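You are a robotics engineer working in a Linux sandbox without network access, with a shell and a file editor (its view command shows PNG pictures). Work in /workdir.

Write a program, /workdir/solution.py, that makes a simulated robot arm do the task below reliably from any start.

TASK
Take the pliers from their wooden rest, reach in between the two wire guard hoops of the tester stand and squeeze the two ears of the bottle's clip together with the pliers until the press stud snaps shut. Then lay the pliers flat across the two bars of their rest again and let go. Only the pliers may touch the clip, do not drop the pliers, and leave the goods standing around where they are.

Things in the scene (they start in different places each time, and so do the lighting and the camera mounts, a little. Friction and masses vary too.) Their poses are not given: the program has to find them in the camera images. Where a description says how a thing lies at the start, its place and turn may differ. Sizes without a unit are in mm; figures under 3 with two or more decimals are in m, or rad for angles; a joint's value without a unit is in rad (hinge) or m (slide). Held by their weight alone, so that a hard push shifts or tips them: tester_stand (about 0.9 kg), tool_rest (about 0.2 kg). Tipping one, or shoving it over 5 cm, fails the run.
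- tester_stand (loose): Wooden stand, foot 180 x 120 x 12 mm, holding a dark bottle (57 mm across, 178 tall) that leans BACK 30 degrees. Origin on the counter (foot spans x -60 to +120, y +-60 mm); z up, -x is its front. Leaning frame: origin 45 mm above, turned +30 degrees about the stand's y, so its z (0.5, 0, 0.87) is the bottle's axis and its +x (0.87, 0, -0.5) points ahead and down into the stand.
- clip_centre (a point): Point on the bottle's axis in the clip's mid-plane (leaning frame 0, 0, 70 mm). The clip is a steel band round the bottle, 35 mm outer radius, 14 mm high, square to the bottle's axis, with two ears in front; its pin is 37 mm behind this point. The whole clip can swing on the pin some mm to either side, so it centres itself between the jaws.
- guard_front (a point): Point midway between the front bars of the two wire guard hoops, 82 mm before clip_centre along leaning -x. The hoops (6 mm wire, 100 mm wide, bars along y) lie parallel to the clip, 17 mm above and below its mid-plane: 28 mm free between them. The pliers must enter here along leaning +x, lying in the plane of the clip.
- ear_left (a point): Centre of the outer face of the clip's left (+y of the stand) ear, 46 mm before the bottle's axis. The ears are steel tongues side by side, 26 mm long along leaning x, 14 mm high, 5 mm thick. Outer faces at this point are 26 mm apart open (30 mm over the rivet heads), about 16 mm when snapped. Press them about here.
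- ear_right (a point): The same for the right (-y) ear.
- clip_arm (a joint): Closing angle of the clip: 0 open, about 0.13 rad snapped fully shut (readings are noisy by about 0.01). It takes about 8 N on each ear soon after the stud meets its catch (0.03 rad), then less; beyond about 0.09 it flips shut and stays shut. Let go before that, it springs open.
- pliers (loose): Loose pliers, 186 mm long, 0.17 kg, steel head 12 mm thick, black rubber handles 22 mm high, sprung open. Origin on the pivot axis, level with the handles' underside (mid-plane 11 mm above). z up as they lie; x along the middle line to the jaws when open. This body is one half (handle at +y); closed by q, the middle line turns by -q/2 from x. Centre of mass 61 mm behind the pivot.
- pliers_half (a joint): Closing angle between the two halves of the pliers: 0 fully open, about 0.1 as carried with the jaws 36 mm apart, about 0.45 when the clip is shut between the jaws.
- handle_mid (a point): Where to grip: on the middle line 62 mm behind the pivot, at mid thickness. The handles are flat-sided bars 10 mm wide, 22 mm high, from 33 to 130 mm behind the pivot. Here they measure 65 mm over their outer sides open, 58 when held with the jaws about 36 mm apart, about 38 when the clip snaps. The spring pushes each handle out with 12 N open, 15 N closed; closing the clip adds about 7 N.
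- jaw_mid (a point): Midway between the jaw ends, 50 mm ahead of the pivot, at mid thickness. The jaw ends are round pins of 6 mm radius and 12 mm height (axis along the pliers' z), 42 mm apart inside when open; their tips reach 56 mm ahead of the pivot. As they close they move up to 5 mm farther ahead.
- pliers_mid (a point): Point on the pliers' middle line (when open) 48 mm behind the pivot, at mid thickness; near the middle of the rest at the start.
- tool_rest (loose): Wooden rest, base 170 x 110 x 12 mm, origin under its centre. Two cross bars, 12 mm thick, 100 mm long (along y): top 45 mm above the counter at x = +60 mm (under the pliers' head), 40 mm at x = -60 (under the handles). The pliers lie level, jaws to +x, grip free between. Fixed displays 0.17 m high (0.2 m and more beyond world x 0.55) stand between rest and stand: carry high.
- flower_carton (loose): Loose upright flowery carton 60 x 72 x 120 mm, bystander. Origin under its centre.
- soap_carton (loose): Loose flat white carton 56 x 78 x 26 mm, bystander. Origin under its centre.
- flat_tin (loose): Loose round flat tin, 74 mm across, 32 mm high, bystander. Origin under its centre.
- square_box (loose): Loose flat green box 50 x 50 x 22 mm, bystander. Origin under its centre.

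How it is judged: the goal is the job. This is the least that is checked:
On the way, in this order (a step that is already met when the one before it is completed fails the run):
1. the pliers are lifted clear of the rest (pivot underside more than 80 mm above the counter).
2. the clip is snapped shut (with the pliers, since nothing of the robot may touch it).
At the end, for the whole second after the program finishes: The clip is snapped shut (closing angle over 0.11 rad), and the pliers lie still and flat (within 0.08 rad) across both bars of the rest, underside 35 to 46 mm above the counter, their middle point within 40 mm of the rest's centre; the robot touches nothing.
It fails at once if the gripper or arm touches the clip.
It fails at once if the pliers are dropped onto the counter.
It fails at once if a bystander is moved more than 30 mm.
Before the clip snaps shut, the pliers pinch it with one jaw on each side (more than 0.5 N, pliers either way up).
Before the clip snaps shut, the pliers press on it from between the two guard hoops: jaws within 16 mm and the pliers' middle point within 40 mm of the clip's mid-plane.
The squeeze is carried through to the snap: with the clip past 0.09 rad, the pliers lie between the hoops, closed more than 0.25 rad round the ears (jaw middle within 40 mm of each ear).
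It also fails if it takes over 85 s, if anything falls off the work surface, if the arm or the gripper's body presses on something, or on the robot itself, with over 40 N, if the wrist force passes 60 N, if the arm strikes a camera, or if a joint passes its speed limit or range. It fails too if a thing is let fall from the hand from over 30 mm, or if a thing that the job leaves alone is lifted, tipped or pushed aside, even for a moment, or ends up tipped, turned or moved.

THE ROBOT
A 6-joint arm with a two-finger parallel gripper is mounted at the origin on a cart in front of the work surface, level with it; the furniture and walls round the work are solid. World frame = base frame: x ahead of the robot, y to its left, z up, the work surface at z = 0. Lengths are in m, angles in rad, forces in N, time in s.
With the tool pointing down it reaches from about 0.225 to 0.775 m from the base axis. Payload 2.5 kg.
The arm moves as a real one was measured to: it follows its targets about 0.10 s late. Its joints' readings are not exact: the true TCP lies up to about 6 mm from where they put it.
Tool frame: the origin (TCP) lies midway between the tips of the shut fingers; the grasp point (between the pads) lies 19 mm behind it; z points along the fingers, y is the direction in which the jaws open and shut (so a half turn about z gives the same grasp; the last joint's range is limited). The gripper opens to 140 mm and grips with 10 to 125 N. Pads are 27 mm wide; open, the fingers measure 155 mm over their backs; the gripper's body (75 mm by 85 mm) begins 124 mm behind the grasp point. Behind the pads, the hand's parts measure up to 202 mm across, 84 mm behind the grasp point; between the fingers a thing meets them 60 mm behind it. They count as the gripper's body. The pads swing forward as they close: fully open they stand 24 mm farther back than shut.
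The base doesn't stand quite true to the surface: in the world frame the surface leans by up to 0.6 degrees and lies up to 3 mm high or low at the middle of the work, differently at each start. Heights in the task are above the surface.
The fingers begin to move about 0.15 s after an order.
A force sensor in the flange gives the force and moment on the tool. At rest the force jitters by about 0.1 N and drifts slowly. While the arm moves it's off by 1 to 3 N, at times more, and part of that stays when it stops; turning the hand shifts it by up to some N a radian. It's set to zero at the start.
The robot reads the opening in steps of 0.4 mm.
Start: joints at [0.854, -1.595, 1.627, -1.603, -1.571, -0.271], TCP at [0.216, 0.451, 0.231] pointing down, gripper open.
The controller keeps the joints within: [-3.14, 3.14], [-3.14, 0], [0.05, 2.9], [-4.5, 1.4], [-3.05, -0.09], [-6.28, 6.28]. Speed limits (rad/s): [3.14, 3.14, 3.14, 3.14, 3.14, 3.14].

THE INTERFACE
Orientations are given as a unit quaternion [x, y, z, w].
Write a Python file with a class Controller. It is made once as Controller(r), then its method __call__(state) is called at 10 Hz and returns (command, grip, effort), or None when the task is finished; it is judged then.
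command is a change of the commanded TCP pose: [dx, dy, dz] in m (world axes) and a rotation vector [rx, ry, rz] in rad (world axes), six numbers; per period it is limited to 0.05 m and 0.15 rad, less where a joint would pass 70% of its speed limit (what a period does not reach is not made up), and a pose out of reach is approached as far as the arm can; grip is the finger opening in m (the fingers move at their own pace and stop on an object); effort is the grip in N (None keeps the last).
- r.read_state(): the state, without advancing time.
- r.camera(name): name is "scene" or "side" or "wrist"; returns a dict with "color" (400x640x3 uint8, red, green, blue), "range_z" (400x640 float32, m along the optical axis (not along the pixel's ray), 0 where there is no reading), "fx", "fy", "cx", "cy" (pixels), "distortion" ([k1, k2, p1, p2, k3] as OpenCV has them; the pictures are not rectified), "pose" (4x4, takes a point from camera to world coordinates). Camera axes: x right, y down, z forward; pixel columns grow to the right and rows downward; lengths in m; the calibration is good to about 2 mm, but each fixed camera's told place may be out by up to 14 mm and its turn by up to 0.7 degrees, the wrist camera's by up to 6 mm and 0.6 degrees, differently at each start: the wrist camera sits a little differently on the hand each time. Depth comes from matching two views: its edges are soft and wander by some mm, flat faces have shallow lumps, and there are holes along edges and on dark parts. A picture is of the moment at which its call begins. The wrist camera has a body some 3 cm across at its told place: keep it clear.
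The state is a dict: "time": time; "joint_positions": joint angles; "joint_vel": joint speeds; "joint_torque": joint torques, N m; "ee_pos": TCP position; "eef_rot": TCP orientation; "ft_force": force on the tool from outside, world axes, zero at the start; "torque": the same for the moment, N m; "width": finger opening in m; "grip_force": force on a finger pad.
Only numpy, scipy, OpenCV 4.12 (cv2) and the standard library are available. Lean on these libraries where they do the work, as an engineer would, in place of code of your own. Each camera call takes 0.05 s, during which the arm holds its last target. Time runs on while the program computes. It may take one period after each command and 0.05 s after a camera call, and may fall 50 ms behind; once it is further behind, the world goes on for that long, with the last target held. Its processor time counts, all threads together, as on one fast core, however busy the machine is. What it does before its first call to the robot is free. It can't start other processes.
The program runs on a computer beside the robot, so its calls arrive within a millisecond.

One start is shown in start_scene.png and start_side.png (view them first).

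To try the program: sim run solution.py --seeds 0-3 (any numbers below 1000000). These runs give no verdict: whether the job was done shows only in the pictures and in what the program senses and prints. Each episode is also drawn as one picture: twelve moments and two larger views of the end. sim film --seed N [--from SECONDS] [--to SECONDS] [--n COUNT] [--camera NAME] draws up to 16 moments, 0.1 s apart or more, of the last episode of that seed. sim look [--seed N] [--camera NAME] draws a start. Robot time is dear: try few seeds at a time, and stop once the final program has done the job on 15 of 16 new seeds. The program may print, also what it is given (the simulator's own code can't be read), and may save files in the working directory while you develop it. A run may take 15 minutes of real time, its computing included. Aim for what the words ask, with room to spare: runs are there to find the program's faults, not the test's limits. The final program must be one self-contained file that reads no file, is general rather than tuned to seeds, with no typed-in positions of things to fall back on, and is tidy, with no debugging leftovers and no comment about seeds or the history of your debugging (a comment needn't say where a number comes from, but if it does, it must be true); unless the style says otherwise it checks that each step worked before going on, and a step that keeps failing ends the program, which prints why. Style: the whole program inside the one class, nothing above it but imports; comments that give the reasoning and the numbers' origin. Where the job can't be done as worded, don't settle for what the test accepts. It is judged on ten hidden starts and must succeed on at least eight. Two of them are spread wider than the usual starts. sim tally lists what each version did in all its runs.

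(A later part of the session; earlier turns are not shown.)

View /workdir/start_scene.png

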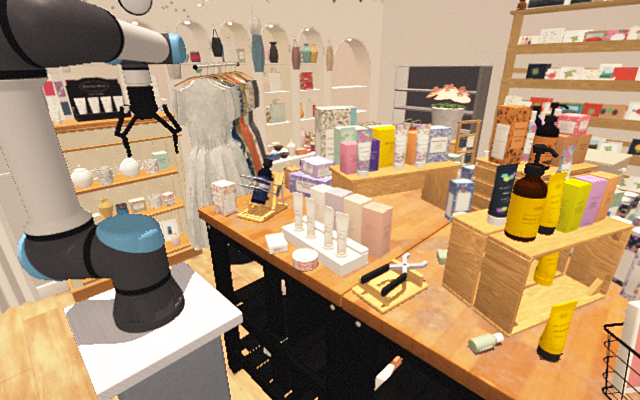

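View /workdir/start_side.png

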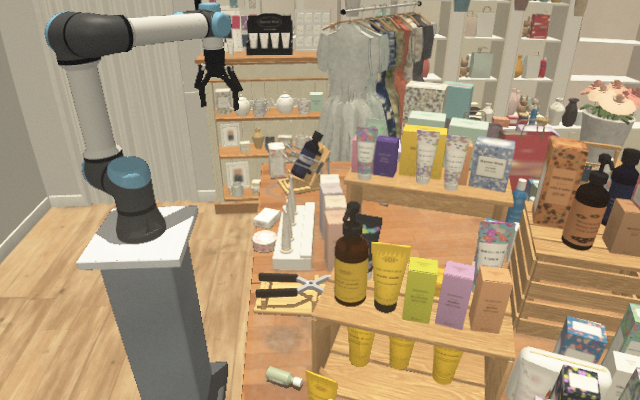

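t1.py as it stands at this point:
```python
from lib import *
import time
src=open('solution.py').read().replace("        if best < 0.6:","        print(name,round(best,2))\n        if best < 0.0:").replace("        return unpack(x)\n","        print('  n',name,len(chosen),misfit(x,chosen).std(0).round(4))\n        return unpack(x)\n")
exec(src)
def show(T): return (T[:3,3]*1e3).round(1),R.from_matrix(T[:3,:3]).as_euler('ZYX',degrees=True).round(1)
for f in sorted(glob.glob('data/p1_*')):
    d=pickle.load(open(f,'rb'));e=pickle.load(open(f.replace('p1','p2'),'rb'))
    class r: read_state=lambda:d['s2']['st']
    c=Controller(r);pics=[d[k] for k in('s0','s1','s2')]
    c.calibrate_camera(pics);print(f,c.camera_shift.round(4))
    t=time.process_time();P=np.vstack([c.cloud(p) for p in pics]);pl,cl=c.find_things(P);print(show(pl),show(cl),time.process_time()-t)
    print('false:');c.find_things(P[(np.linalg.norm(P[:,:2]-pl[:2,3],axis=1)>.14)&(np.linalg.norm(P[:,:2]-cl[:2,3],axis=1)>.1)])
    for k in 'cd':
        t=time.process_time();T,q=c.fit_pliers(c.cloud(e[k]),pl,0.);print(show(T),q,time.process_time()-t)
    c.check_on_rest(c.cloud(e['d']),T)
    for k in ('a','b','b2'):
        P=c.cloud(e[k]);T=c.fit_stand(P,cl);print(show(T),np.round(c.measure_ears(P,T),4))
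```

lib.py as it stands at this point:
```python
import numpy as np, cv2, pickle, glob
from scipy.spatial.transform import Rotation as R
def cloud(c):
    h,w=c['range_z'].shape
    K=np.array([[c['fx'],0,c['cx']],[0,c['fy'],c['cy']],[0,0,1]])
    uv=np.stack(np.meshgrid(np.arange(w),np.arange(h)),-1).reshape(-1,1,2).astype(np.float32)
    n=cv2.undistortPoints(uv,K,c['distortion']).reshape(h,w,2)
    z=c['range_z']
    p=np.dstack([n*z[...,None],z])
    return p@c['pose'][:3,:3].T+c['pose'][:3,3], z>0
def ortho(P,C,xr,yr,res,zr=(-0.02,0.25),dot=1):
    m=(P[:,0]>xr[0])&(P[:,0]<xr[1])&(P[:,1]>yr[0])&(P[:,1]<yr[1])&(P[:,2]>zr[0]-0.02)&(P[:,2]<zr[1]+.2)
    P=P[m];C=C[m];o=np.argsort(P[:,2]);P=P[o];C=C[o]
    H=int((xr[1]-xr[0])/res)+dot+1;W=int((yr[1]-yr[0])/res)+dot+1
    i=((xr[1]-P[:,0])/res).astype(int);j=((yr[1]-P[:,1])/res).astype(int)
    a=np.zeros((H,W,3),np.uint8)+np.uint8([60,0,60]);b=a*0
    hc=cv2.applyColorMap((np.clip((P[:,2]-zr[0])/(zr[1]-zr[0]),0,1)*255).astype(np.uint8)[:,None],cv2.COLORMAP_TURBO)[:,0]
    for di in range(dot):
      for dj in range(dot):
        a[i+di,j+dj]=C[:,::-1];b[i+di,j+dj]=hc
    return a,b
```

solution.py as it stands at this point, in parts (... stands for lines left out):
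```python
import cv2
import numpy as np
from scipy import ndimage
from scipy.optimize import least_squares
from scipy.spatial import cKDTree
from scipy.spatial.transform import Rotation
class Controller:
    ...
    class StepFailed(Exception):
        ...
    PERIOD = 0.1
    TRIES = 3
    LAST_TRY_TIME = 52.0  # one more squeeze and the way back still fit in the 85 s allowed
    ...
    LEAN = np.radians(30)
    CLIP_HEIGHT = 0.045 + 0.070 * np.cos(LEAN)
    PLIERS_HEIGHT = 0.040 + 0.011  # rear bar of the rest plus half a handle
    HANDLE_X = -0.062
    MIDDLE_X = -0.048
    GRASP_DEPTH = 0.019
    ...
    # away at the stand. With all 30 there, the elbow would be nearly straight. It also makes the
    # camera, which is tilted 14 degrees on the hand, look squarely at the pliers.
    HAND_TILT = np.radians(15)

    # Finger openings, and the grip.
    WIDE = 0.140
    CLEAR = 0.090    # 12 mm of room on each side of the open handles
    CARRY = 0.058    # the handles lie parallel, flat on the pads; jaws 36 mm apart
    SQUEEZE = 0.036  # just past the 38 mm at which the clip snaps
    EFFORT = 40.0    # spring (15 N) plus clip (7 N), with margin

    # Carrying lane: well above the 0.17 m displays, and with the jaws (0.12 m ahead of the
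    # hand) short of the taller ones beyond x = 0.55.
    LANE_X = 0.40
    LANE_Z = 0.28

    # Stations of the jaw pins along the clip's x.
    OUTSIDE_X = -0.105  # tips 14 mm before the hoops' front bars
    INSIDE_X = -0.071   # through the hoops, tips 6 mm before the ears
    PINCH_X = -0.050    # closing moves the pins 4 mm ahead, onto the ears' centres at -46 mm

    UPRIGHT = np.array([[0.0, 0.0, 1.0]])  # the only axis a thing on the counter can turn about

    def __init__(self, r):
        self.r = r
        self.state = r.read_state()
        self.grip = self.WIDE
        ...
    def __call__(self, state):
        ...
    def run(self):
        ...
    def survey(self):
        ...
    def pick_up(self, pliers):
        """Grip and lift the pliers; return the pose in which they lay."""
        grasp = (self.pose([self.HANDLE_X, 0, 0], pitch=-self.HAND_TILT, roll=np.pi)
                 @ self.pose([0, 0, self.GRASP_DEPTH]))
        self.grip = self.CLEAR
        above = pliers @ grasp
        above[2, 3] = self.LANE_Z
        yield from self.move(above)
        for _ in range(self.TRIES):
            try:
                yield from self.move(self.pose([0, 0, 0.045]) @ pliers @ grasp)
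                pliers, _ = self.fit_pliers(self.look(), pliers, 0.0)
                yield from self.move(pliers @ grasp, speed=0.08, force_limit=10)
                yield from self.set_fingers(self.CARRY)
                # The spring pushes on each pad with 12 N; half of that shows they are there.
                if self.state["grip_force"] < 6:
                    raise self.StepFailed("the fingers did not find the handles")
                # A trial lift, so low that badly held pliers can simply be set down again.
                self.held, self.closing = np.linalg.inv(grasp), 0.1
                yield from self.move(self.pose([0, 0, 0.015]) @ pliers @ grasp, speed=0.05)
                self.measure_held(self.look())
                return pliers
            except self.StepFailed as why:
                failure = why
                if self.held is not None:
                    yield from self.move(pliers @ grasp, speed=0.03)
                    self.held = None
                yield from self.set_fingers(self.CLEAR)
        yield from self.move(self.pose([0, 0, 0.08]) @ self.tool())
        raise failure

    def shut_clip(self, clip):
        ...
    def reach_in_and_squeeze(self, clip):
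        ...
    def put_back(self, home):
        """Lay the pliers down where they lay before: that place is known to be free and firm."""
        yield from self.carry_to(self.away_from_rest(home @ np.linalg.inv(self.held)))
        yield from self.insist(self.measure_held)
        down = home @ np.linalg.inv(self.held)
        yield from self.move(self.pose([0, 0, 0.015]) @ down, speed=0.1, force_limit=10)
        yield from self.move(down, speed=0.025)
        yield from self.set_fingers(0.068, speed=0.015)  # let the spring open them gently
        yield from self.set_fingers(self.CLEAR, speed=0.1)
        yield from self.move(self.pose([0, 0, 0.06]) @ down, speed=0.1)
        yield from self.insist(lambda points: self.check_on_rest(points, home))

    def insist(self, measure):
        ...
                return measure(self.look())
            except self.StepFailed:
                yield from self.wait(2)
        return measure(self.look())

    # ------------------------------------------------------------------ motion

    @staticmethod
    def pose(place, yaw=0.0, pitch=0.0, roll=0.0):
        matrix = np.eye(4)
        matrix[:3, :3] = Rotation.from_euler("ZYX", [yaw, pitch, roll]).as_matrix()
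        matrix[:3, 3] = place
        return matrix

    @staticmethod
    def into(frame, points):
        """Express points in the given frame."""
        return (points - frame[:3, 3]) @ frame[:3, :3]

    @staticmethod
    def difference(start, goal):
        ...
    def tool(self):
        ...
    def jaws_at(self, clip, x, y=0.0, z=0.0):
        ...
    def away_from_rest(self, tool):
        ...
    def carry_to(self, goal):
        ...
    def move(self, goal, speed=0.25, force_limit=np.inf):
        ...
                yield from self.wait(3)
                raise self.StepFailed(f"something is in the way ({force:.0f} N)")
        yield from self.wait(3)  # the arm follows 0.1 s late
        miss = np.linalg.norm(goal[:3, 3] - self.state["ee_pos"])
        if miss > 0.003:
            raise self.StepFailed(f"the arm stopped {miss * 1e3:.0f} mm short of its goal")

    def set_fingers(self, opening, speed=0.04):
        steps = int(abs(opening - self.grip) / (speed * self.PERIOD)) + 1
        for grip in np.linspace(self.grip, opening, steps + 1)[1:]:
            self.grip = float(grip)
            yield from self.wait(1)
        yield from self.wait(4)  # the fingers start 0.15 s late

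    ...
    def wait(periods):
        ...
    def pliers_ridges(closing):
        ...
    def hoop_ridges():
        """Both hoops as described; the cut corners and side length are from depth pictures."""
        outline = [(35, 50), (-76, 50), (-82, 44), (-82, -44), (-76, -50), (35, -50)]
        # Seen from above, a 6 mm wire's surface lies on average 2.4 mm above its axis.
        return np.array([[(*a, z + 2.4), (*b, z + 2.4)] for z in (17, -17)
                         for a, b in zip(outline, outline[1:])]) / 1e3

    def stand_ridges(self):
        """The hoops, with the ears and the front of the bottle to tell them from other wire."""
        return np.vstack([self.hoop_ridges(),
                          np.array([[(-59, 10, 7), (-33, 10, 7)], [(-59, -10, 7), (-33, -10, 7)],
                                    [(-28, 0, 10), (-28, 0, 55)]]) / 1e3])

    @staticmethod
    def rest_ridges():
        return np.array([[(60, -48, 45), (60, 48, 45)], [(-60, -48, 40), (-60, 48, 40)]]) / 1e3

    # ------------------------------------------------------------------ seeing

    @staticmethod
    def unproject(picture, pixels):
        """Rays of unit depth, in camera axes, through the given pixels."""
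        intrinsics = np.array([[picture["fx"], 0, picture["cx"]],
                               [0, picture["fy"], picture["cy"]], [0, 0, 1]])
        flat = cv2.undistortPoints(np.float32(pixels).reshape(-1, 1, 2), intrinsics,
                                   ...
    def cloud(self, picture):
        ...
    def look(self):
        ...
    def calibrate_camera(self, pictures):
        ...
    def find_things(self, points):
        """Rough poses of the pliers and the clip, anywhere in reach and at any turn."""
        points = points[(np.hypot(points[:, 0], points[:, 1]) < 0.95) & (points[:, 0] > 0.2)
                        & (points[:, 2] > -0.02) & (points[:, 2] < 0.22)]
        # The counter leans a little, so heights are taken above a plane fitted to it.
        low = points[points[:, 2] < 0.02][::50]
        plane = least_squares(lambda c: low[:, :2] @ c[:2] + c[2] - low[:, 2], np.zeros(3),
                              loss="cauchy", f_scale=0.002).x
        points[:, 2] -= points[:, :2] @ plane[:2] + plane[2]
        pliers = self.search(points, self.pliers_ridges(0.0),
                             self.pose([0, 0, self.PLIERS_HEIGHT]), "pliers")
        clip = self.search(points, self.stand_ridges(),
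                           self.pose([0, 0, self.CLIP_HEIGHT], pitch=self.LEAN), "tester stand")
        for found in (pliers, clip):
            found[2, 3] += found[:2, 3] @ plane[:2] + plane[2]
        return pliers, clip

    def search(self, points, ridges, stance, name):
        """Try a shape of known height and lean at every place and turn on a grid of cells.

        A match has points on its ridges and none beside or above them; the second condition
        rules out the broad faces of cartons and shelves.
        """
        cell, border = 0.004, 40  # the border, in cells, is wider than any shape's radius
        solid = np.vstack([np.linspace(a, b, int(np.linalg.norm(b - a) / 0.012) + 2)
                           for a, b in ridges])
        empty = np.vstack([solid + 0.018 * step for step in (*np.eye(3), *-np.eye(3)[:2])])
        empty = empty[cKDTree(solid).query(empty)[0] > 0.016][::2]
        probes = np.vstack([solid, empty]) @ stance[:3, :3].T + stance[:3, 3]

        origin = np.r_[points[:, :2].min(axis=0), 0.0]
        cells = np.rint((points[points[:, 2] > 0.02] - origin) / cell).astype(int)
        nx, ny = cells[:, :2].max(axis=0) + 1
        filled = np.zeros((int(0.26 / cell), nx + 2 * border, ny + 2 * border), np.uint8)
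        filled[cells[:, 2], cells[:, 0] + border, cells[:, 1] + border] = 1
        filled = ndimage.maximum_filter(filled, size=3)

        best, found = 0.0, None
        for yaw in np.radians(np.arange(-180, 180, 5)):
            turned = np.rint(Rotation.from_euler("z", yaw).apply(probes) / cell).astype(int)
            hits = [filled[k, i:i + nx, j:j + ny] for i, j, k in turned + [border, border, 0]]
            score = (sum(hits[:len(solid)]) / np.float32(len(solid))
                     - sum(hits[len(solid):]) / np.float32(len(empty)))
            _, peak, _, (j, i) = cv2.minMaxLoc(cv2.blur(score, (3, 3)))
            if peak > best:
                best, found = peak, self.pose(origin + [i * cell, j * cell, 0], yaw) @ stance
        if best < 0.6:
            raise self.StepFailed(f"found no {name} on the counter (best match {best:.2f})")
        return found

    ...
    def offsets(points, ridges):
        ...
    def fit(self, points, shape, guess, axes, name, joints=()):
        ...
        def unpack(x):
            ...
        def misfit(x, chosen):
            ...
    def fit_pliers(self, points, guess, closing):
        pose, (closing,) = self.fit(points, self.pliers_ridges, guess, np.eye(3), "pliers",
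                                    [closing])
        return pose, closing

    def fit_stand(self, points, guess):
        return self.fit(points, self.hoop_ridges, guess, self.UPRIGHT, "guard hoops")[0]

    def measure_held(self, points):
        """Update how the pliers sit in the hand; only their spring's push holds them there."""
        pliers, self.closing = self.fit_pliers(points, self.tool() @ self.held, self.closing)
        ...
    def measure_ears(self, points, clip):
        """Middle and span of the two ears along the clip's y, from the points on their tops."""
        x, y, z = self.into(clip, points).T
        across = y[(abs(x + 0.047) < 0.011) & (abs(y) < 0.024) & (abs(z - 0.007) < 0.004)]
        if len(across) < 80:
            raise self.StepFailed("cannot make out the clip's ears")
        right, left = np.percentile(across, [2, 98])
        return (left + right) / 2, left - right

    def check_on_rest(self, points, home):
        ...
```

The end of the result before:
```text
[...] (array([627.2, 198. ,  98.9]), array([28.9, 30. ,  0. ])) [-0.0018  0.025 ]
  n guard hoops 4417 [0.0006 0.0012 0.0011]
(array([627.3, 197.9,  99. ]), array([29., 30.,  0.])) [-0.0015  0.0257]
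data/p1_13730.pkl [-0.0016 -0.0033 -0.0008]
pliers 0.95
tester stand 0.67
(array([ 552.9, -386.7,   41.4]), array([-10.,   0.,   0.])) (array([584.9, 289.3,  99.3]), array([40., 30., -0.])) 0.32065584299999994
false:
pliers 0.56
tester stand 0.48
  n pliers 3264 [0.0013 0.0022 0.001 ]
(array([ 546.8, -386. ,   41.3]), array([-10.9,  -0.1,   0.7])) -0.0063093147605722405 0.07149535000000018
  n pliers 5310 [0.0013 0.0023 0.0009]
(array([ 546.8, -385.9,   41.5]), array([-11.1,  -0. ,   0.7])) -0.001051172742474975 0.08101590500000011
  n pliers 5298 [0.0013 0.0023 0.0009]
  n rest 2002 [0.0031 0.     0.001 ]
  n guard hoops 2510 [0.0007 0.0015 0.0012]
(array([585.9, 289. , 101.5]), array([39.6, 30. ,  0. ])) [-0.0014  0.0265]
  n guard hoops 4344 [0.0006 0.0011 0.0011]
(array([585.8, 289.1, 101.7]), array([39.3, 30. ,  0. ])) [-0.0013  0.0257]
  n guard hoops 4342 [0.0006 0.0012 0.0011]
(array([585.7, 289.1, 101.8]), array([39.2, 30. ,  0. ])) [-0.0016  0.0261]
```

```bash
cd /workdir; python3 - <<'E'
s=open('solution.py').read()
a=s.index('    def stand_ridges');b=s.index('    @staticmethod\n    def rest_ridges')
s=s[:a]+'''    def stand_ridges(self):
        """The hoops and, roughly as depth pictures show it, what else can be seen from above."""
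        half = np.array([[(-59, 10, 7), (-33, 10, 7)],    # ear
                         [(-24, 15, -20), (-24, 15, 55)],  # bottle
                         [(-14, 6, 80), (-14, 6, 106)],   # its cap
                         [(44, 45, 20), (44, 45, 68)]]) / 1e3  # back board
        return np.vstack([self.hoop_ridges(), half, half * [1, -1, 1]])

'''+s[b:]
open('solution.py','w').write(s)
E
OMP_NUM_THREADS=1 python3 t1.py | grep -E "^tester|^\(array.*\(array"
cat > wrap.txt <<'E'

import pickle
Base=Controller
def show(T): return '%s %s'%((T[:3,3]*1e3).round(1),Rotation.from_matrix(T[:3,:3]).as_euler('ZYX',degrees=True).round(1))
class Controller(Base):
    V=VERB
    def __init__(s,r):
        s.log=[];s.tr=[];s.id=None
        class RR:
            read_state=r.read_state
            def camera(n):
                c=r.camera(n);c['st']=s.state;c['shift']=s.camera_shift;s.log.append(c);return c
        super().__init__(RR)
        s.G=s.pose([s.HANDLE_X,0,0],pitch=-s.HAND_TILT,roll=np.pi)@s.pose([0,0,s.GRASP_DEPTH])
    def P(s,*a): print('%.1f'%s.state['time'],*a)
    def __call__(s,st):
        o=super().__call__(st);s.tr.append((st,s.grip))
        if o is None:
            i='%d'%(s.log[0]['color'].astype(int).sum()%100000);s.P('id',i,'min elbow',min(t[0]['joint_positions'][2] for t in s.tr).round(2))
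            pickle.dump((s.log,s.tr),open('data/r_%s.pkl'%i,'wb'))
        return o
    def find_things(s,p):
        a,b=super().find_things(p);s.P('found',show(a),show(b),(s.camera_shift*1e3).round(1));return a,b
    def measure_held(s,p):
        super().measure_held(p);s.P('held',show(s.G@s.held),'q %.3f w %.1f F %.1f'%(s.closing,s.state['width']*1e3,s.state['grip_force']))
    def fit_pliers(s,*a):
        o=super().fit_pliers(*a)
        if s.grip>.08: s.P('pliers',show(o[0]),round(o[1],3))
        return o
    def fit_stand(s,*a):
        o=super().fit_stand(*a);s.P('stand',show(o),'| pliers in it',show(np.linalg.inv(o)@s.tool()@s.held));return o
    def measure_ears(s,*a):
        o=super().measure_ears(*a);s.P('ears',(np.array(o)*1e3).round(1));return o
    def move(s,g,speed=.25,force_limit=np.inf):
        f0=s.state['ft_force'];m=0
        for c in super().move(g,speed,force_limit):
            yield c;m=max(m,np.linalg.norm(s.state['ft_force']-f0))
        if speed<=.1 and (s.V or m>2.5): s.P('move',speed,force_limit,'maxF %.1f'%m,(s.state['ft_force']-f0).round(1))
    def set_fingers(s,o,speed=.04):
        f0=s.state['ft_force'];L=[]
        for c in super().set_fingers(o,speed):
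            yield c;L.append('%.1f/%.0f/%.1f'%(s.state['width']*1e3,s.state['grip_force'],np.linalg.norm(s.state['ft_force']-f0)))
        if s.V or o<.05: s.P('fingers',o,' '.join(L))
        if s.V and o<.05:
            T,q=s.fit_pliers(s.look(),s.tool()@s.held,.4);s.P('squeezed',show(s.G@T),q)
E
cat > go.sh <<'E'
(cat solution.py; sed "s/VERB/${2:-0}/" wrap.txt) > dev.py; sim run dev.py --seeds $1
E
time bash go.sh 0-1 1
```

```text
tester stand 0.69
(array([ 515.2, -385.5,   44.4]), array([-15.,   0.,   0.])) (array([579.2, 354.5,  98. ]), array([10., 30., -0.])) 0.39704254099999997
tester stand 0.34
tester stand 0.63
(array([ 547.9, -326.6,   42.9]), array([-10.,   0.,   0.])) (array([595.9, 309.4, 103.3]), array([10., 30., -0.])) 0.36407871999999997
tester stand 0.31
tester stand 0.64
(array([ 517.6, -370.9,   39.6]), array([-10.,   0.,   0.])) (array([629.6, 201.1,  97.6]), array([30., 30., -0.])) 0.36588666299999995
tester stand 0.35
tester stand 0.64
(array([ 552.9, -386.7,   41.4]), array([-10.,   0.,   0.])) (array([584.9, 289.3,  99.3]), array([40., 30., -0.])) 0.3527511920000004
tester stand 0.37
seed 0: ran (42.62 s, 0.67 s of it while the program computed)
  peaks (forces smoothed over 0.04 s; joint_speed as a share of its limit): {'wrist_N': 13.88, 'joint_speed': 0.31}
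  printed:
    5.6 found [ 551.1 -326.1   43. ] [-10.   0.   0.] [599.1 309.9 103.2] [10. 30. -0.] [-1.3 -3.   2. ]
    8.4 pliers [ 546.1 -331.1   45.4] [-11.7   0.2   1.1] -0.002
    9.6 move 0.08 10 maxF 0.8 [ 0.3 -0.1 -0.3]
    10.8 fingers 0.058 90.0/0/0.1 86.2/0/0.1 82.0/0/0.1 78.2/0/0.3 74.1/0/0.3 70.3/0/0.2 66.5/11/4.9 62.7/13/10.2 58.6/15/12.4 58.6/16/13.2 58.6/16/13.1 58.6/16/13.0
    11.6 move 0.05 inf maxF 16.0 [  2.2  -2.5 -15.2]
    11.6 held [ 2.1 -0.3 -1. ] [ 0.1 -0.  -0.3] q 0.108 w 58.6 F 12.0
    18.6 move 0.1 inf maxF 0.4 [-0.1 -0.2  0. ]
    18.6 held [ 2.1 -0.4 -1. ] [-0.1 -0.1 -0.2] q 0.112 w 58.6 F 12.0
    18.6 stand [601.2 310.4 103.6] [11.9 30.   0. ] | pliers in it [-158.1    3.5   48.6] [-1.7 -0.   1.1]
    19.8 move 0.1 inf maxF 1.2 [0.4 0.9 0.2]
    21.4 move 0.04 6 maxF 1.6 [-0.8 -0.5 -0.2]
    21.4 held [ 2.  -0.2 -1. ] [-0.1 -0.1 -0.1] q 0.110 w 58.6 F 11.9
    21.4 stand [601.1 309.5 104.3] [12.2 30.   0. ] | pliers in it [-121.9    1.5   -0.4] [-0.3 -0.   0.2]
    21.4 ears [-1.7 27.1]
    22.1 move 0.03 6 maxF 0.8 [ 0.2  0.3 -0.2]
    23.5 move 0.03 6 maxF 1.2 [-0.4 -0.4  0.1]
    25.4 fingers 0.036 58.6/12/0.1 57.1/13/0.2 55.6/14/0.2 54.1/15/0.3 52.5/15/0.4 51.4/15/0.3 49.9/15/0.1 48.4/15/0.5 46.9/16/0.5 45.4/16/0.2 43.8/17/0.4 42.7/22/1.5 41.6/28/3.3 40.1/30/3.2 38.2/16/0.5 36.7/16/0.2 36.7/16/0.2 36.7/16/0.5 36.7/16/0.5
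    25.4 squeezed [ 483.5 -290.   -29.6] [ -14.7  -44.4 -175.9] 0.48946819734117675
    27.1 fingers 0.058 36.7/16/0.2 37.8/16/0.5 39.7/16/0.5 41.6/16/0.4 43.5/16/0.6 45.4/15/0.7 47.2/15/0.6 48.8/15/0.6 50.7/15/0.6 52.5/15/0.6 54.4/14/0.6 56.3/14/0.5 58.2/12/0.7 58.2/12/0.6 58.2/12/0.5 58.2/12/0.6
    28.4 move 0.04 inf maxF 1.1 [ 0.5  0.5 -0.2]
    28.4 held [ 2.2 -0.5 -1. ] [ 0.  -0.1 -0.2] q 0.115 w 58.2 F 12.2
    28.4 ears [-0.5 15.3]
    29.8 move 0.06 inf maxF 0.9 [ 0.1  0.3 -0.1]
    35.7 held [ 2.1 -0.3 -1. ] [ 0.  -0.1 -0.4] q 0.112 w 58.2 F 12.3
    36.9 move 0.1 10 maxF 1.2 [-0.3  0.2  0. ]
    38.2 move 0.025 inf maxF 5.5 [-1.   1.2  4.7]
    39.3 fingers 0.068 58.2/12/0.1 59.3/10/3.0 60.9/10/4.4 62.4/10/4.7 63.9/10/4.9 65.0/10/5.0 66.5/10/4.9 68.0/0/3.5 68.0/0/3.3 68.0/0/3.3 68.0/0/3.4
    40.0 fingers 0.09 68.0/0/0.2 74.8/0/0.3 82.0/0/0.1 89.6/0/0.4 90.0/0/0.2 90.0/0/0.3 90.0/0/0.2
    41.2 move 0.1 inf maxF 1.4 [-0.1 -0.2 -0.9]
    41.2 pliers [ 543.9 -330.3   45.4] [-11.6   0.1   0.9] -0.003
    Done: the clip is shut and the pliers lie on their rest.
    41.2 id 13914 min elbow 1.26
seed 1: ran (43.64 s, 0.69 s of it while the program computed)
  peaks (forces smoothed over 0.04 s; joint_speed as a share of its limit): {'wrist_N': 13.56, 'joint_speed': 0.31}
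  printed:
    5.6 found [ 516.1 -384.7   44.4] [-15.   0.   0.] [580.1 355.3  98. ] [10. 30. -0.] [ 3.9 -2.1  1.1]
    8.5 pliers [ 511.6 -387.7   45.3] [-17.    0.6   0.1] 0.001
    9.8 move 0.08 10 maxF 1.1 [0.  0.6 0.1]
    11.0 fingers 0.058 90.0/0/0.1 86.2/0/0.1 82.0/0/0.1 78.2/0/0.3 74.1/0/0.3 70.3/0/0.1 66.5/11/4.9 62.7/13/8.2 58.6/15/12.6 58.6/16/12.5 58.6/16/12.5 58.6/16/12.6
    11.8 move 0.05 inf maxF 16.0 [  1.4  -3.4 -15.2]
    11.8 held [ 2.  -0.  -1.1] [-0.1  0.  -0.2] q 0.110 w 58.6 F 11.9
    19.2 move 0.1 inf maxF 0.4 [-0.1 -0.  -0. ]
    19.2 held [ 2.2 -0.1 -1.1] [ 0.1 -0.  -0.1] q 0.112 w 58.6 F 11.8
    19.2 stand [582.9 357.2  99.4] [12.2 30.   0. ] | pliers in it [-158.2    3.    47.3] [-1.8 -0.   1.1]
    20.4 move 0.1 inf maxF 1.0 [ 0.4  0.3 -0.1]
    22.0 move 0.04 6 maxF 1.1 [-0.5  0.   0. ]
    22.0 held [ 2.2 -0.  -1.1] [-0.   0.1 -0.1] q 0.110 w 58.6 F 11.8
    22.0 stand [583.1 356.4  99.9] [12.3 30.   0. ] | pliers in it [-122.2    1.    -0.4] [-0.1  0.1  0.1]
    22.0 ears [ 0.4 26.6]
    22.6 move 0.03 6 maxF 0.3 [-0.   0.   0.2]
    24.0 move 0.03 6 maxF 0.6 [-0.  -0.4 -0.1]
    25.9 fingers 0.036 58.6/12/0.3 57.1/14/0.1 55.6/14/0.2 54.1/15/0.3 52.5/15/0.5 51.4/15/0.4 49.9/15/0.5 48.4/15/0.4 46.9/16/0.4 45.4/16/0.5 43.8/17/0.6 42.7/22/1.5 41.6/28/2.7 40.1/30/3.0 38.2/16/1.0 36.7/16/0.8 36.7/16/0.8 36.7/16/0.7 36.7/16/0.6
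    25.9 squeezed [ 464.6 -338.7  -30.2] [ -15.1  -44.1 -175.6] 0.49141831909464484
    27.6 fingers 0.058 36.7/16/0.2 37.8/16/0.5 39.7/16/0.5 41.6/16/0.4 43.5/16/0.3 45.4/16/0.6 47.2/15/0.5 48.8/15/0.5 50.7/15/0.5 52.5/15/0.2 54.4/15/0.5 56.3/14/0.7 58.2/12/0.7 58.2/12/0.4 58.2/12/0.6 58.2/12/0.7
    28.9 move 0.04 inf maxF 0.7 [ 0.2  0.  -0.2]
    28.9 held [ 2.2 -0.2 -1. ] [ 0.1  0.  -0.3] q 0.118 w 58.2 F 12.3
    28.9 ears [ 1.9 15.2]
    30.4 move 0.06 inf maxF 0.9 [-0.1  0.4  0.1]
    36.8 held [ 2.1 -0.  -1.1] [ 0.   0.  -0.2] q 0.116 w 58.2 F 12.4
    37.9 move 0.1 10 maxF 1.5 [-0.1  0.4  0.2]
    39.2 move 0.025 inf maxF 4.9 [-1.   1.1  4.4]
    40.3 fingers 0.068 58.2/12/0.1 59.3/10/2.6 60.9/10/4.3 62.4/10/4.5 63.9/10/4.5 65.0/10/4.3 66.5/10/4.6 68.0/0/3.0 68.0/0/2.9 68.0/0/2.7 68.0/0/2.9
    41.0 fingers 0.09 68.0/0/0.3 74.8/0/0.1 82.0/0/0.2 89.6/0/0.1 90.0/0/0.1 90.0/0/0.1 90.0/0/0.2
    42.2 move 0.1 inf maxF 1.3 [-0.   0.  -0.6]
    42.2 pliers [ 509.5 -386.9   45.3] [-16.9   0.6   0.2] 0.002
    Done: the clip is shut and the pliers lie on their rest.
    42.2 id 85402 min elbow 1.19
seed 0 drawn, picture: /workdir/pics/film_18_0.png
seed 1 drawn, picture: /workdir/pics/film_18_1.png
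2 run

real	0m43.616s
user	0m0.040s
sys	0m0.006s
```

View /workdir/pics/film_18_1.png

```bash
cd /workdir; cat > v4.py <<'E'
from lib import *
import sys
rows=[]
for i in sys.argv[1:]:
    L,tr=pickle.load(open(f'data/r_{i}.pkl','rb'))
    rows.append(np.hstack([c['color'][:330,210:430,::-1] for c in L[3:]]))
w=max(r.shape[1] for r in rows)
cv2.imwrite('pics/a.png',np.vstack([np.pad(r,((0,0),(0,w-r.shape[1]),(0,0))) for r in rows]))
E
python3 v4.py 13914 85402
```

View /workdir/pics/a.png

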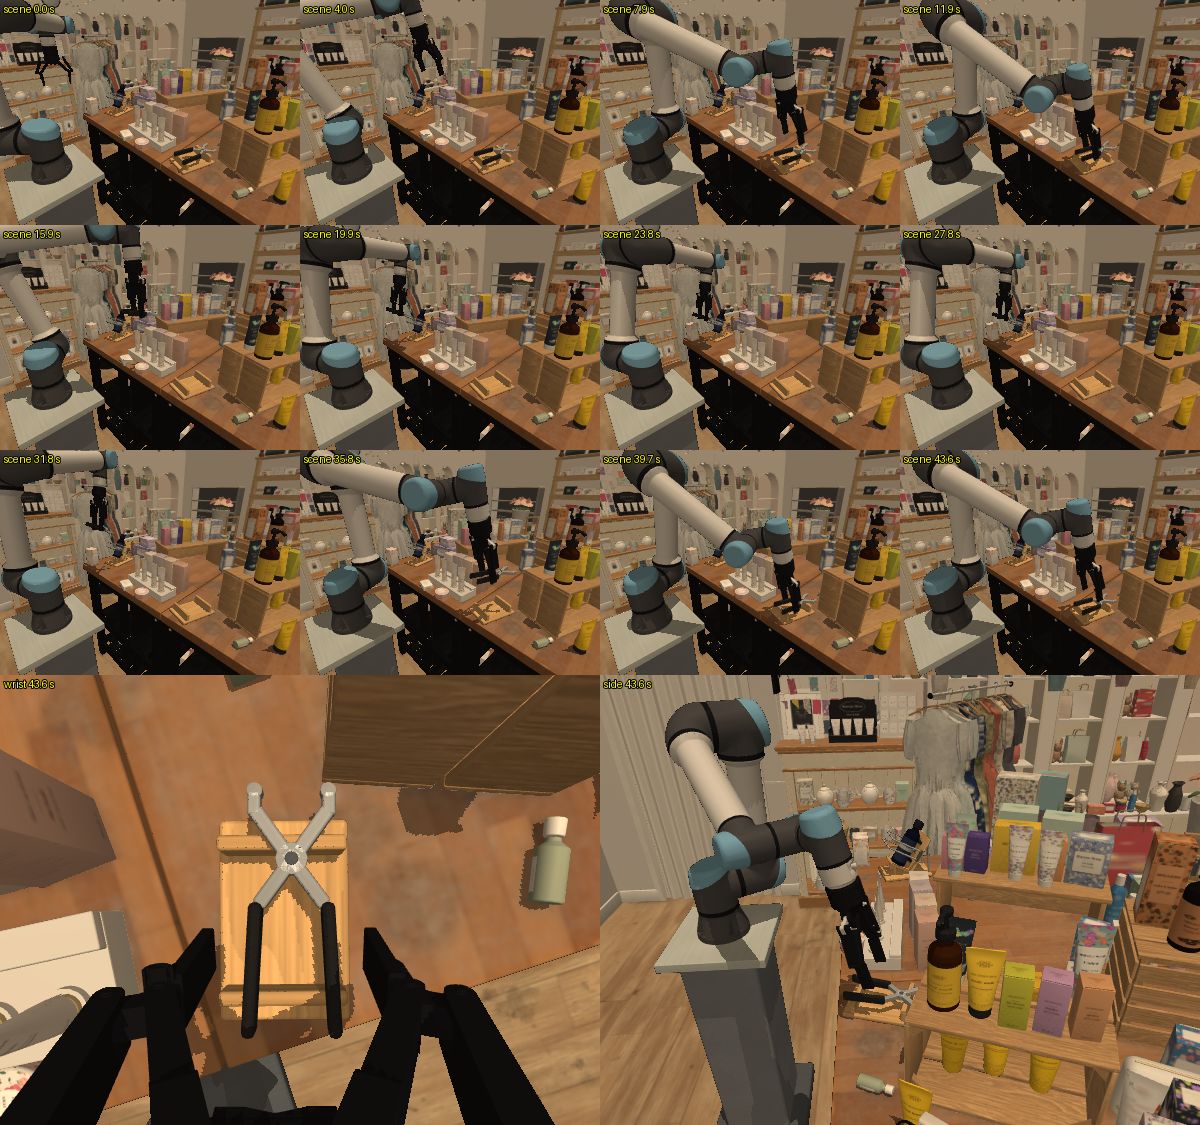

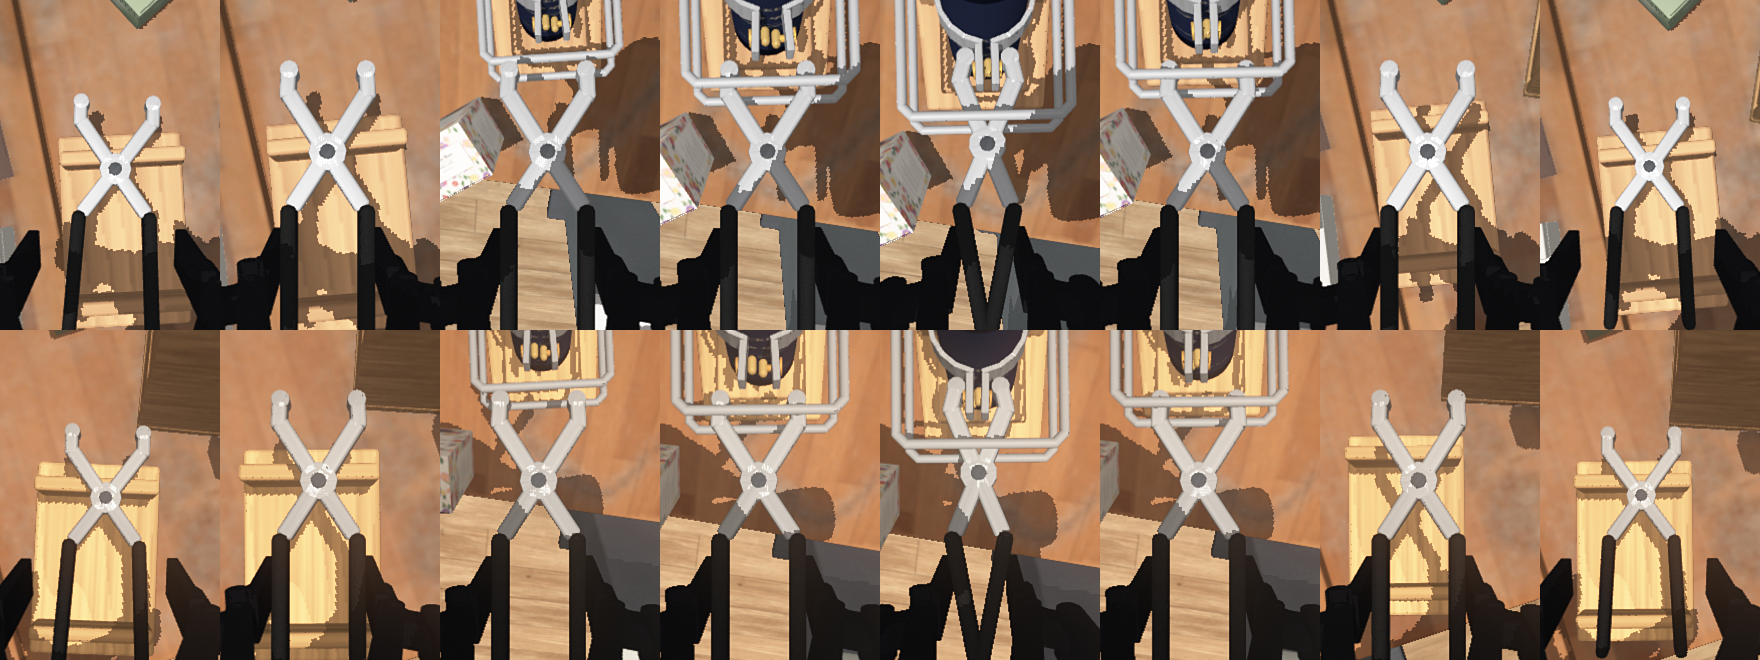

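```bash
cd /workdir; python3 - <<'E'
s=open('solution.py').read()
def rep(a,b):
    global s
    assert s.count(a)==1,a
    s=s.replace(a,b)
rep('''    PINCH_X = -0.050    # closing moves the pins 4 mm ahead, onto the ears' centres at -46 mm
''','''    # In the squeeze the pins move 4 mm ahead of the pivot and the pivot about as far ahead of
    # the pads, which brings the pins to the ears' centres at -46 mm.
    PINCH_X = -0.054
''')
rep('''                yield from self.set_fingers(self.CARRY)
''','''                yield from self.set_fingers(self.LOOSE, speed=0.08)
                # The pads swing forward as they close (24 mm in 140); rise by about as much, so
                # as not to press the pliers into the rest.
                yield from self.set_fingers(self.CARRY, speed=0.02, rise=0.0015)
''')
rep('''    CARRY = 0.058 ''','''    LOOSE = 0.068    # just off the open handles (65 mm)
    CARRY = 0.058 ''')
rep("self.set_fingers(0.068,","self.set_fingers(self.LOOSE,")
rep('''    def set_fingers(self, opening, speed=0.04):
''','''    def set_fingers(self, opening, speed=0.04, rise=0.0):
        """Ramp the fingers to an opening, raising the hand meanwhile if asked."""
''')
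rep('''            yield from self.wait(1)
''','''            yield np.array([0, 0, rise / steps, 0, 0, 0])
''')
rep('''        pliers = self.search(points, self.pliers_ridges(0.0),
                             self.pose([0, 0, self.PLIERS_HEIGHT]), "pliers")
        clip = self.search(points, self.stand_ridges(),
                           self.pose([0, 0, self.CLIP_HEIGHT], pitch=self.LEAN), "tester stand")
''','''        # Each least score lies between what the thing itself was measured to score (pliers about
        # 0.95, stand 0.65) and the best that other goods reach (about 0.55 and 0.35).
        pliers = self.search(points, self.pliers_ridges(0.0),
                             self.pose([0, 0, self.PLIERS_HEIGHT]), 0.70, "pliers")
        clip = self.search(points, self.stand_ridges(),
                           self.pose([0, 0, self.CLIP_HEIGHT], pitch=self.LEAN), 0.45, "stand")
''')
rep("ridges, stance, name):","ridges, stance, least_score, name):")
rep("if best < 0.6:","if best < least_score:")
rep('''        solid = np.vstack([np.linspace(a, b, int(np.linalg.norm(b - a) / 0.012) + 2)
                           for a, b in ridges])
''','''        solid = self.dots(ridges)
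''')
rep('''    # ------------------------------------------------------------------ seeing
''','''    @staticmethod
    def dots(ridges):
        """Points along the ridges, at most 12 mm apart."""
        return np.vstack([np.linspace(a, b, int(np.linalg.norm(b - a) / 0.012) + 2)
                          for a, b in ridges])

    # ------------------------------------------------------------------ seeing
''')
rep('''                                    [closing])
''','''                                    [closing])
        # All of the pliers is in view, except where a hoop crosses them or the depth has holes.
        local = self.into(pose, points)
        gaps, _ = cKDTree(local[abs(local[:, 2]) < 0.015]).query(
            self.dots(self.pliers_ridges(closing)))
        seen = np.mean(gaps < 0.003)
        if seen < 0.65:
            raise self.StepFailed(f"only {seen:.0%} of the pliers are where they should be")
''')
rep('''        if len(across) < 80:
''','''        if len(across) < 80 or np.ptp(across) < 0.012:  # even shut, both together are wider
''')
open('solution.py','w').write(s)
w=open('wrap.txt').read().replace("show(s.G@T),q","show(np.linalg.inv(s.cl)@T),q").replace("o=super().fit_stand(*a);","o=s.cl=super().fit_stand(*a);")
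open('wrap.txt','w').write(w)
E
cat > go.sh <<'E'
(sed -e 's/^        if best < least_score:/        print(name,round(best,2))\n&/' -e 's/^        if seen < 0.65:/        if seen<.9: print("seen",round(seen,2))\n&/' solution.py; sed "s/VERB/${2:-0}/" wrap.txt) > dev.py; sim run dev.py --seeds $1
E
bash go.sh 2-5 1 > out.txt; grep -v -e "fingers 0.09" -e "move 0.1" out.txt; python3 v4.py $(grep -o "id [0-9]*" out.txt | cut -c4-)
```

View /workdir/pics/a.png

```text
seed 2: stopped at 10.71 s: the program stopped with an error, or used up its computing time (10.71 s, 0.51 s of it while the program computed)
  peaks (forces smoothed over 0.04 s; joint_speed as a share of its limit): {'wrist_N': 1.31, 'joint_speed': 0.31}
  printed:
    Traceback (most recent call last):
      File "/workdir/dev.py", line 530, in __call__
        o=super().__call__(st);s.tr.append((st,s.grip))
      File "/workdir/dev.py", line 77, in __call__
        return next(self.job), self.grip, self.EFFORT
               ~~~~^^^^^^^^^^
      File "/workdir/dev.py", line 88, in run
        home = yield from self.pick_up(pliers)
               ^^^^^^^^^^^^^^^^^^^^^^^^^^^^^^^
      File "/workdir/dev.py", line 130, in pick_up
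        yield from self.set_fingers(self.CARRY, speed=0.02, rise=0.0015)
                   ~~~~~~~~~~~~~~~~^^^^^^^^^^^^^^^^^^^^^^^^^^^^^^^^^^^^^
    TypeError: Controller.set_fingers() got an unexpected keyword argument 'rise'
    pliers 0.95
    stand 0.66
    5.6 found [ 550.7 -386.4   41.4] [-10.   0.   0.] [586.7 289.6  99.3] [40. 30. -0.] [-1.6 -3.3 -0.8]
    8.7 pliers [ 546.5 -385.6   41.5] [-11.1  -0.1   0.4] 0.0
    10.0 move 0.08 10 maxF 0.8 [-0.3  0.2 -0.1]
    10.7 fingers 0.068 90.0/0/0.2 83.2/0/0.2 76.0/0/0.1 68.4/0/0.1 68.0/0/0.3 68.0/0/0.4 68.0/0/0.3
seed 3: stopped at 10.54 s: the program stopped with an error, or used up its computing time (10.54 s, 0.54 s of it while the program computed)
  peaks (forces smoothed over 0.04 s; joint_speed as a share of its limit): {'wrist_N': 1.32, 'joint_speed': 0.31}
  printed:
    Traceback (most recent call last):
      File "/workdir/dev.py", line 530, in __call__
        o=super().__call__(st);s.tr.append((st,s.grip))
      File "/workdir/dev.py", line 77, in __call__
        return next(self.job), self.grip, self.EFFORT
               ~~~~^^^^^^^^^^
      File "/workdir/dev.py", line 88, in run
        home = yield from self.pick_up(pliers)
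               ^^^^^^^^^^^^^^^^^^^^^^^^^^^^^^^
      File "/workdir/dev.py", line 130, in pick_up
        yield from self.set_fingers(self.CARRY, speed=0.02, rise=0.0015)
                   ~~~~~~~~~~~~~~~~^^^^^^^^^^^^^^^^^^^^^^^^^^^^^^^^^^^^^
    TypeError: Controller.set_fingers() got an unexpected keyword argument 'rise'
    pliers 0.97
    stand 0.64
    5.6 found [ 514.7 -370.4   39.6] [-10.   0.   0.] [626.7 197.6  97.6] [30. 30. -0.] [-0.1 -0.1  3.8]
    8.5 pliers [ 510.5 -371.1   41.1] [-11.8  -0.5   0.8] 0.001
    9.8 move 0.08 10 maxF 0.8 [0.  0.1 0.1]
    10.5 fingers 0.068 90.0/0/0.2 83.2/0/0.2 76.0/0/0.2 68.4/0/0.2 68.0/0/0.4 68.0/0/0.4 68.0/0/0.6
seed 4: stopped at 10.42 s: the program stopped with an error, or used up its computing time (10.42 s, 0.52 s of it while the program computed)
  peaks (forces smoothed over 0.04 s; joint_speed as a share of its limit): {'wrist_N': 1.64, 'joint_speed': 0.31}
  printed:
    Traceback (most recent call last):
      File "/workdir/dev.py", line 530, in __call__
        o=super().__call__(st);s.tr.append((st,s.grip))
      File "/workdir/dev.py", line 77, in __call__
        return next(self.job), self.grip, self.EFFORT
               ~~~~^^^^^^^^^^
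      File "/workdir/dev.py", line 88, in run
        home = yield from self.pick_up(pliers)
               ^^^^^^^^^^^^^^^^^^^^^^^^^^^^^^^
      File "/workdir/dev.py", line 130, in pick_up
        yield from self.set_fingers(self.CARRY, speed=0.02, rise=0.0015)
                   ~~~~~~~~~~~~~~~~^^^^^^^^^^^^^^^^^^^^^^^^^^^^^^^^^^^^^
    TypeError: Controller.set_fingers() got an unexpected keyword argument 'rise'
    pliers 0.96
    stand 0.65
    5.6 found [ 513.6 -341.3   50.2] [0. 0. 0.] [549.6 302.7 103.1] [15. 30. -0.] [-0.3  2.8 -2.6]
    8.4 pliers [ 507.  -342.8   49.6] [-2.2  0.3  0.1] 0.002
    9.7 move 0.08 10 maxF 1.2 [ 0.1 -0.5  0.2]
    10.4 fingers 0.068 90.0/0/0.3 83.2/0/0.3 76.0/0/0.3 68.4/0/0.2 68.0/0/1.4 68.0/0/1.4 68.0/0/1.5
seed 5: stopped at 10.97 s: the program stopped with an error, or used up its computing time (10.97 s, 0.57 s of it while the program computed)
  peaks (forces smoothed over 0.04 s; joint_speed as a share of its limit): {'wrist_N': 1.3, 'joint_speed': 0.31}
  printed:
    Traceback (most recent call last):
      File "/workdir/dev.py", line 530, in __call__
        o=super().__call__(st);s.tr.append((st,s.grip))
      File "/workdir/dev.py", line 77, in __call__
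        return next(self.job), self.grip, self.EFFORT
               ~~~~^^^^^^^^^^
      File "/workdir/dev.py", line 88, in run
        home = yield from self.pick_up(pliers)
               ^^^^^^^^^^^^^^^^^^^^^^^^^^^^^^^
      File "/workdir/dev.py", line 130, in pick_up
        yield from self.set_fingers(self.CARRY, speed=0.02, rise=0.0015)
                   ~~~~~~~~~~~~~~~~^^^^^^^^^^^^^^^^^^^^^^^^^^^^^^^^^^^^^
    TypeError: Controller.set_fingers() got an unexpected keyword argument 'rise'
    pliers 0.96
    stand 0.69
    5.6 found [ 496.2 -379.5   42.9] [-30.   0.   0.] [596.2 340.5 103.4] [ 5. 30. -0.] [-1.6  5.5 -0.7]
    9.0 pliers [ 492.8 -382.6   42. ] [-31.6   0.4   0.5] 0.003
    10.3 move 0.08 10 maxF 1.1 [ 0.6  0.1 -0.5]
    11.0 fingers 0.068 90.0/0/0.3 83.2/0/0.2 76.0/0/0.4 68.4/0/0.2 68.0/0/0.5 68.0/0/0.4 68.0/0/0.4
seed 2 drawn, picture: /workdir/pics/film_22_2.png
seed 3 drawn, picture: /workdir/pics/film_22_3.png
seed 4 drawn, picture: /workdir/pics/film_22_4.png
seed 5 drawn, picture: /workdir/pics/film_22_5.png
4 run
Traceback (most recent call last):
  File "/workdir/v4.py", line 7, in <module>
    w=max(r.shape[1] for r in rows)
ValueError: max() iterable argument is empty
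```

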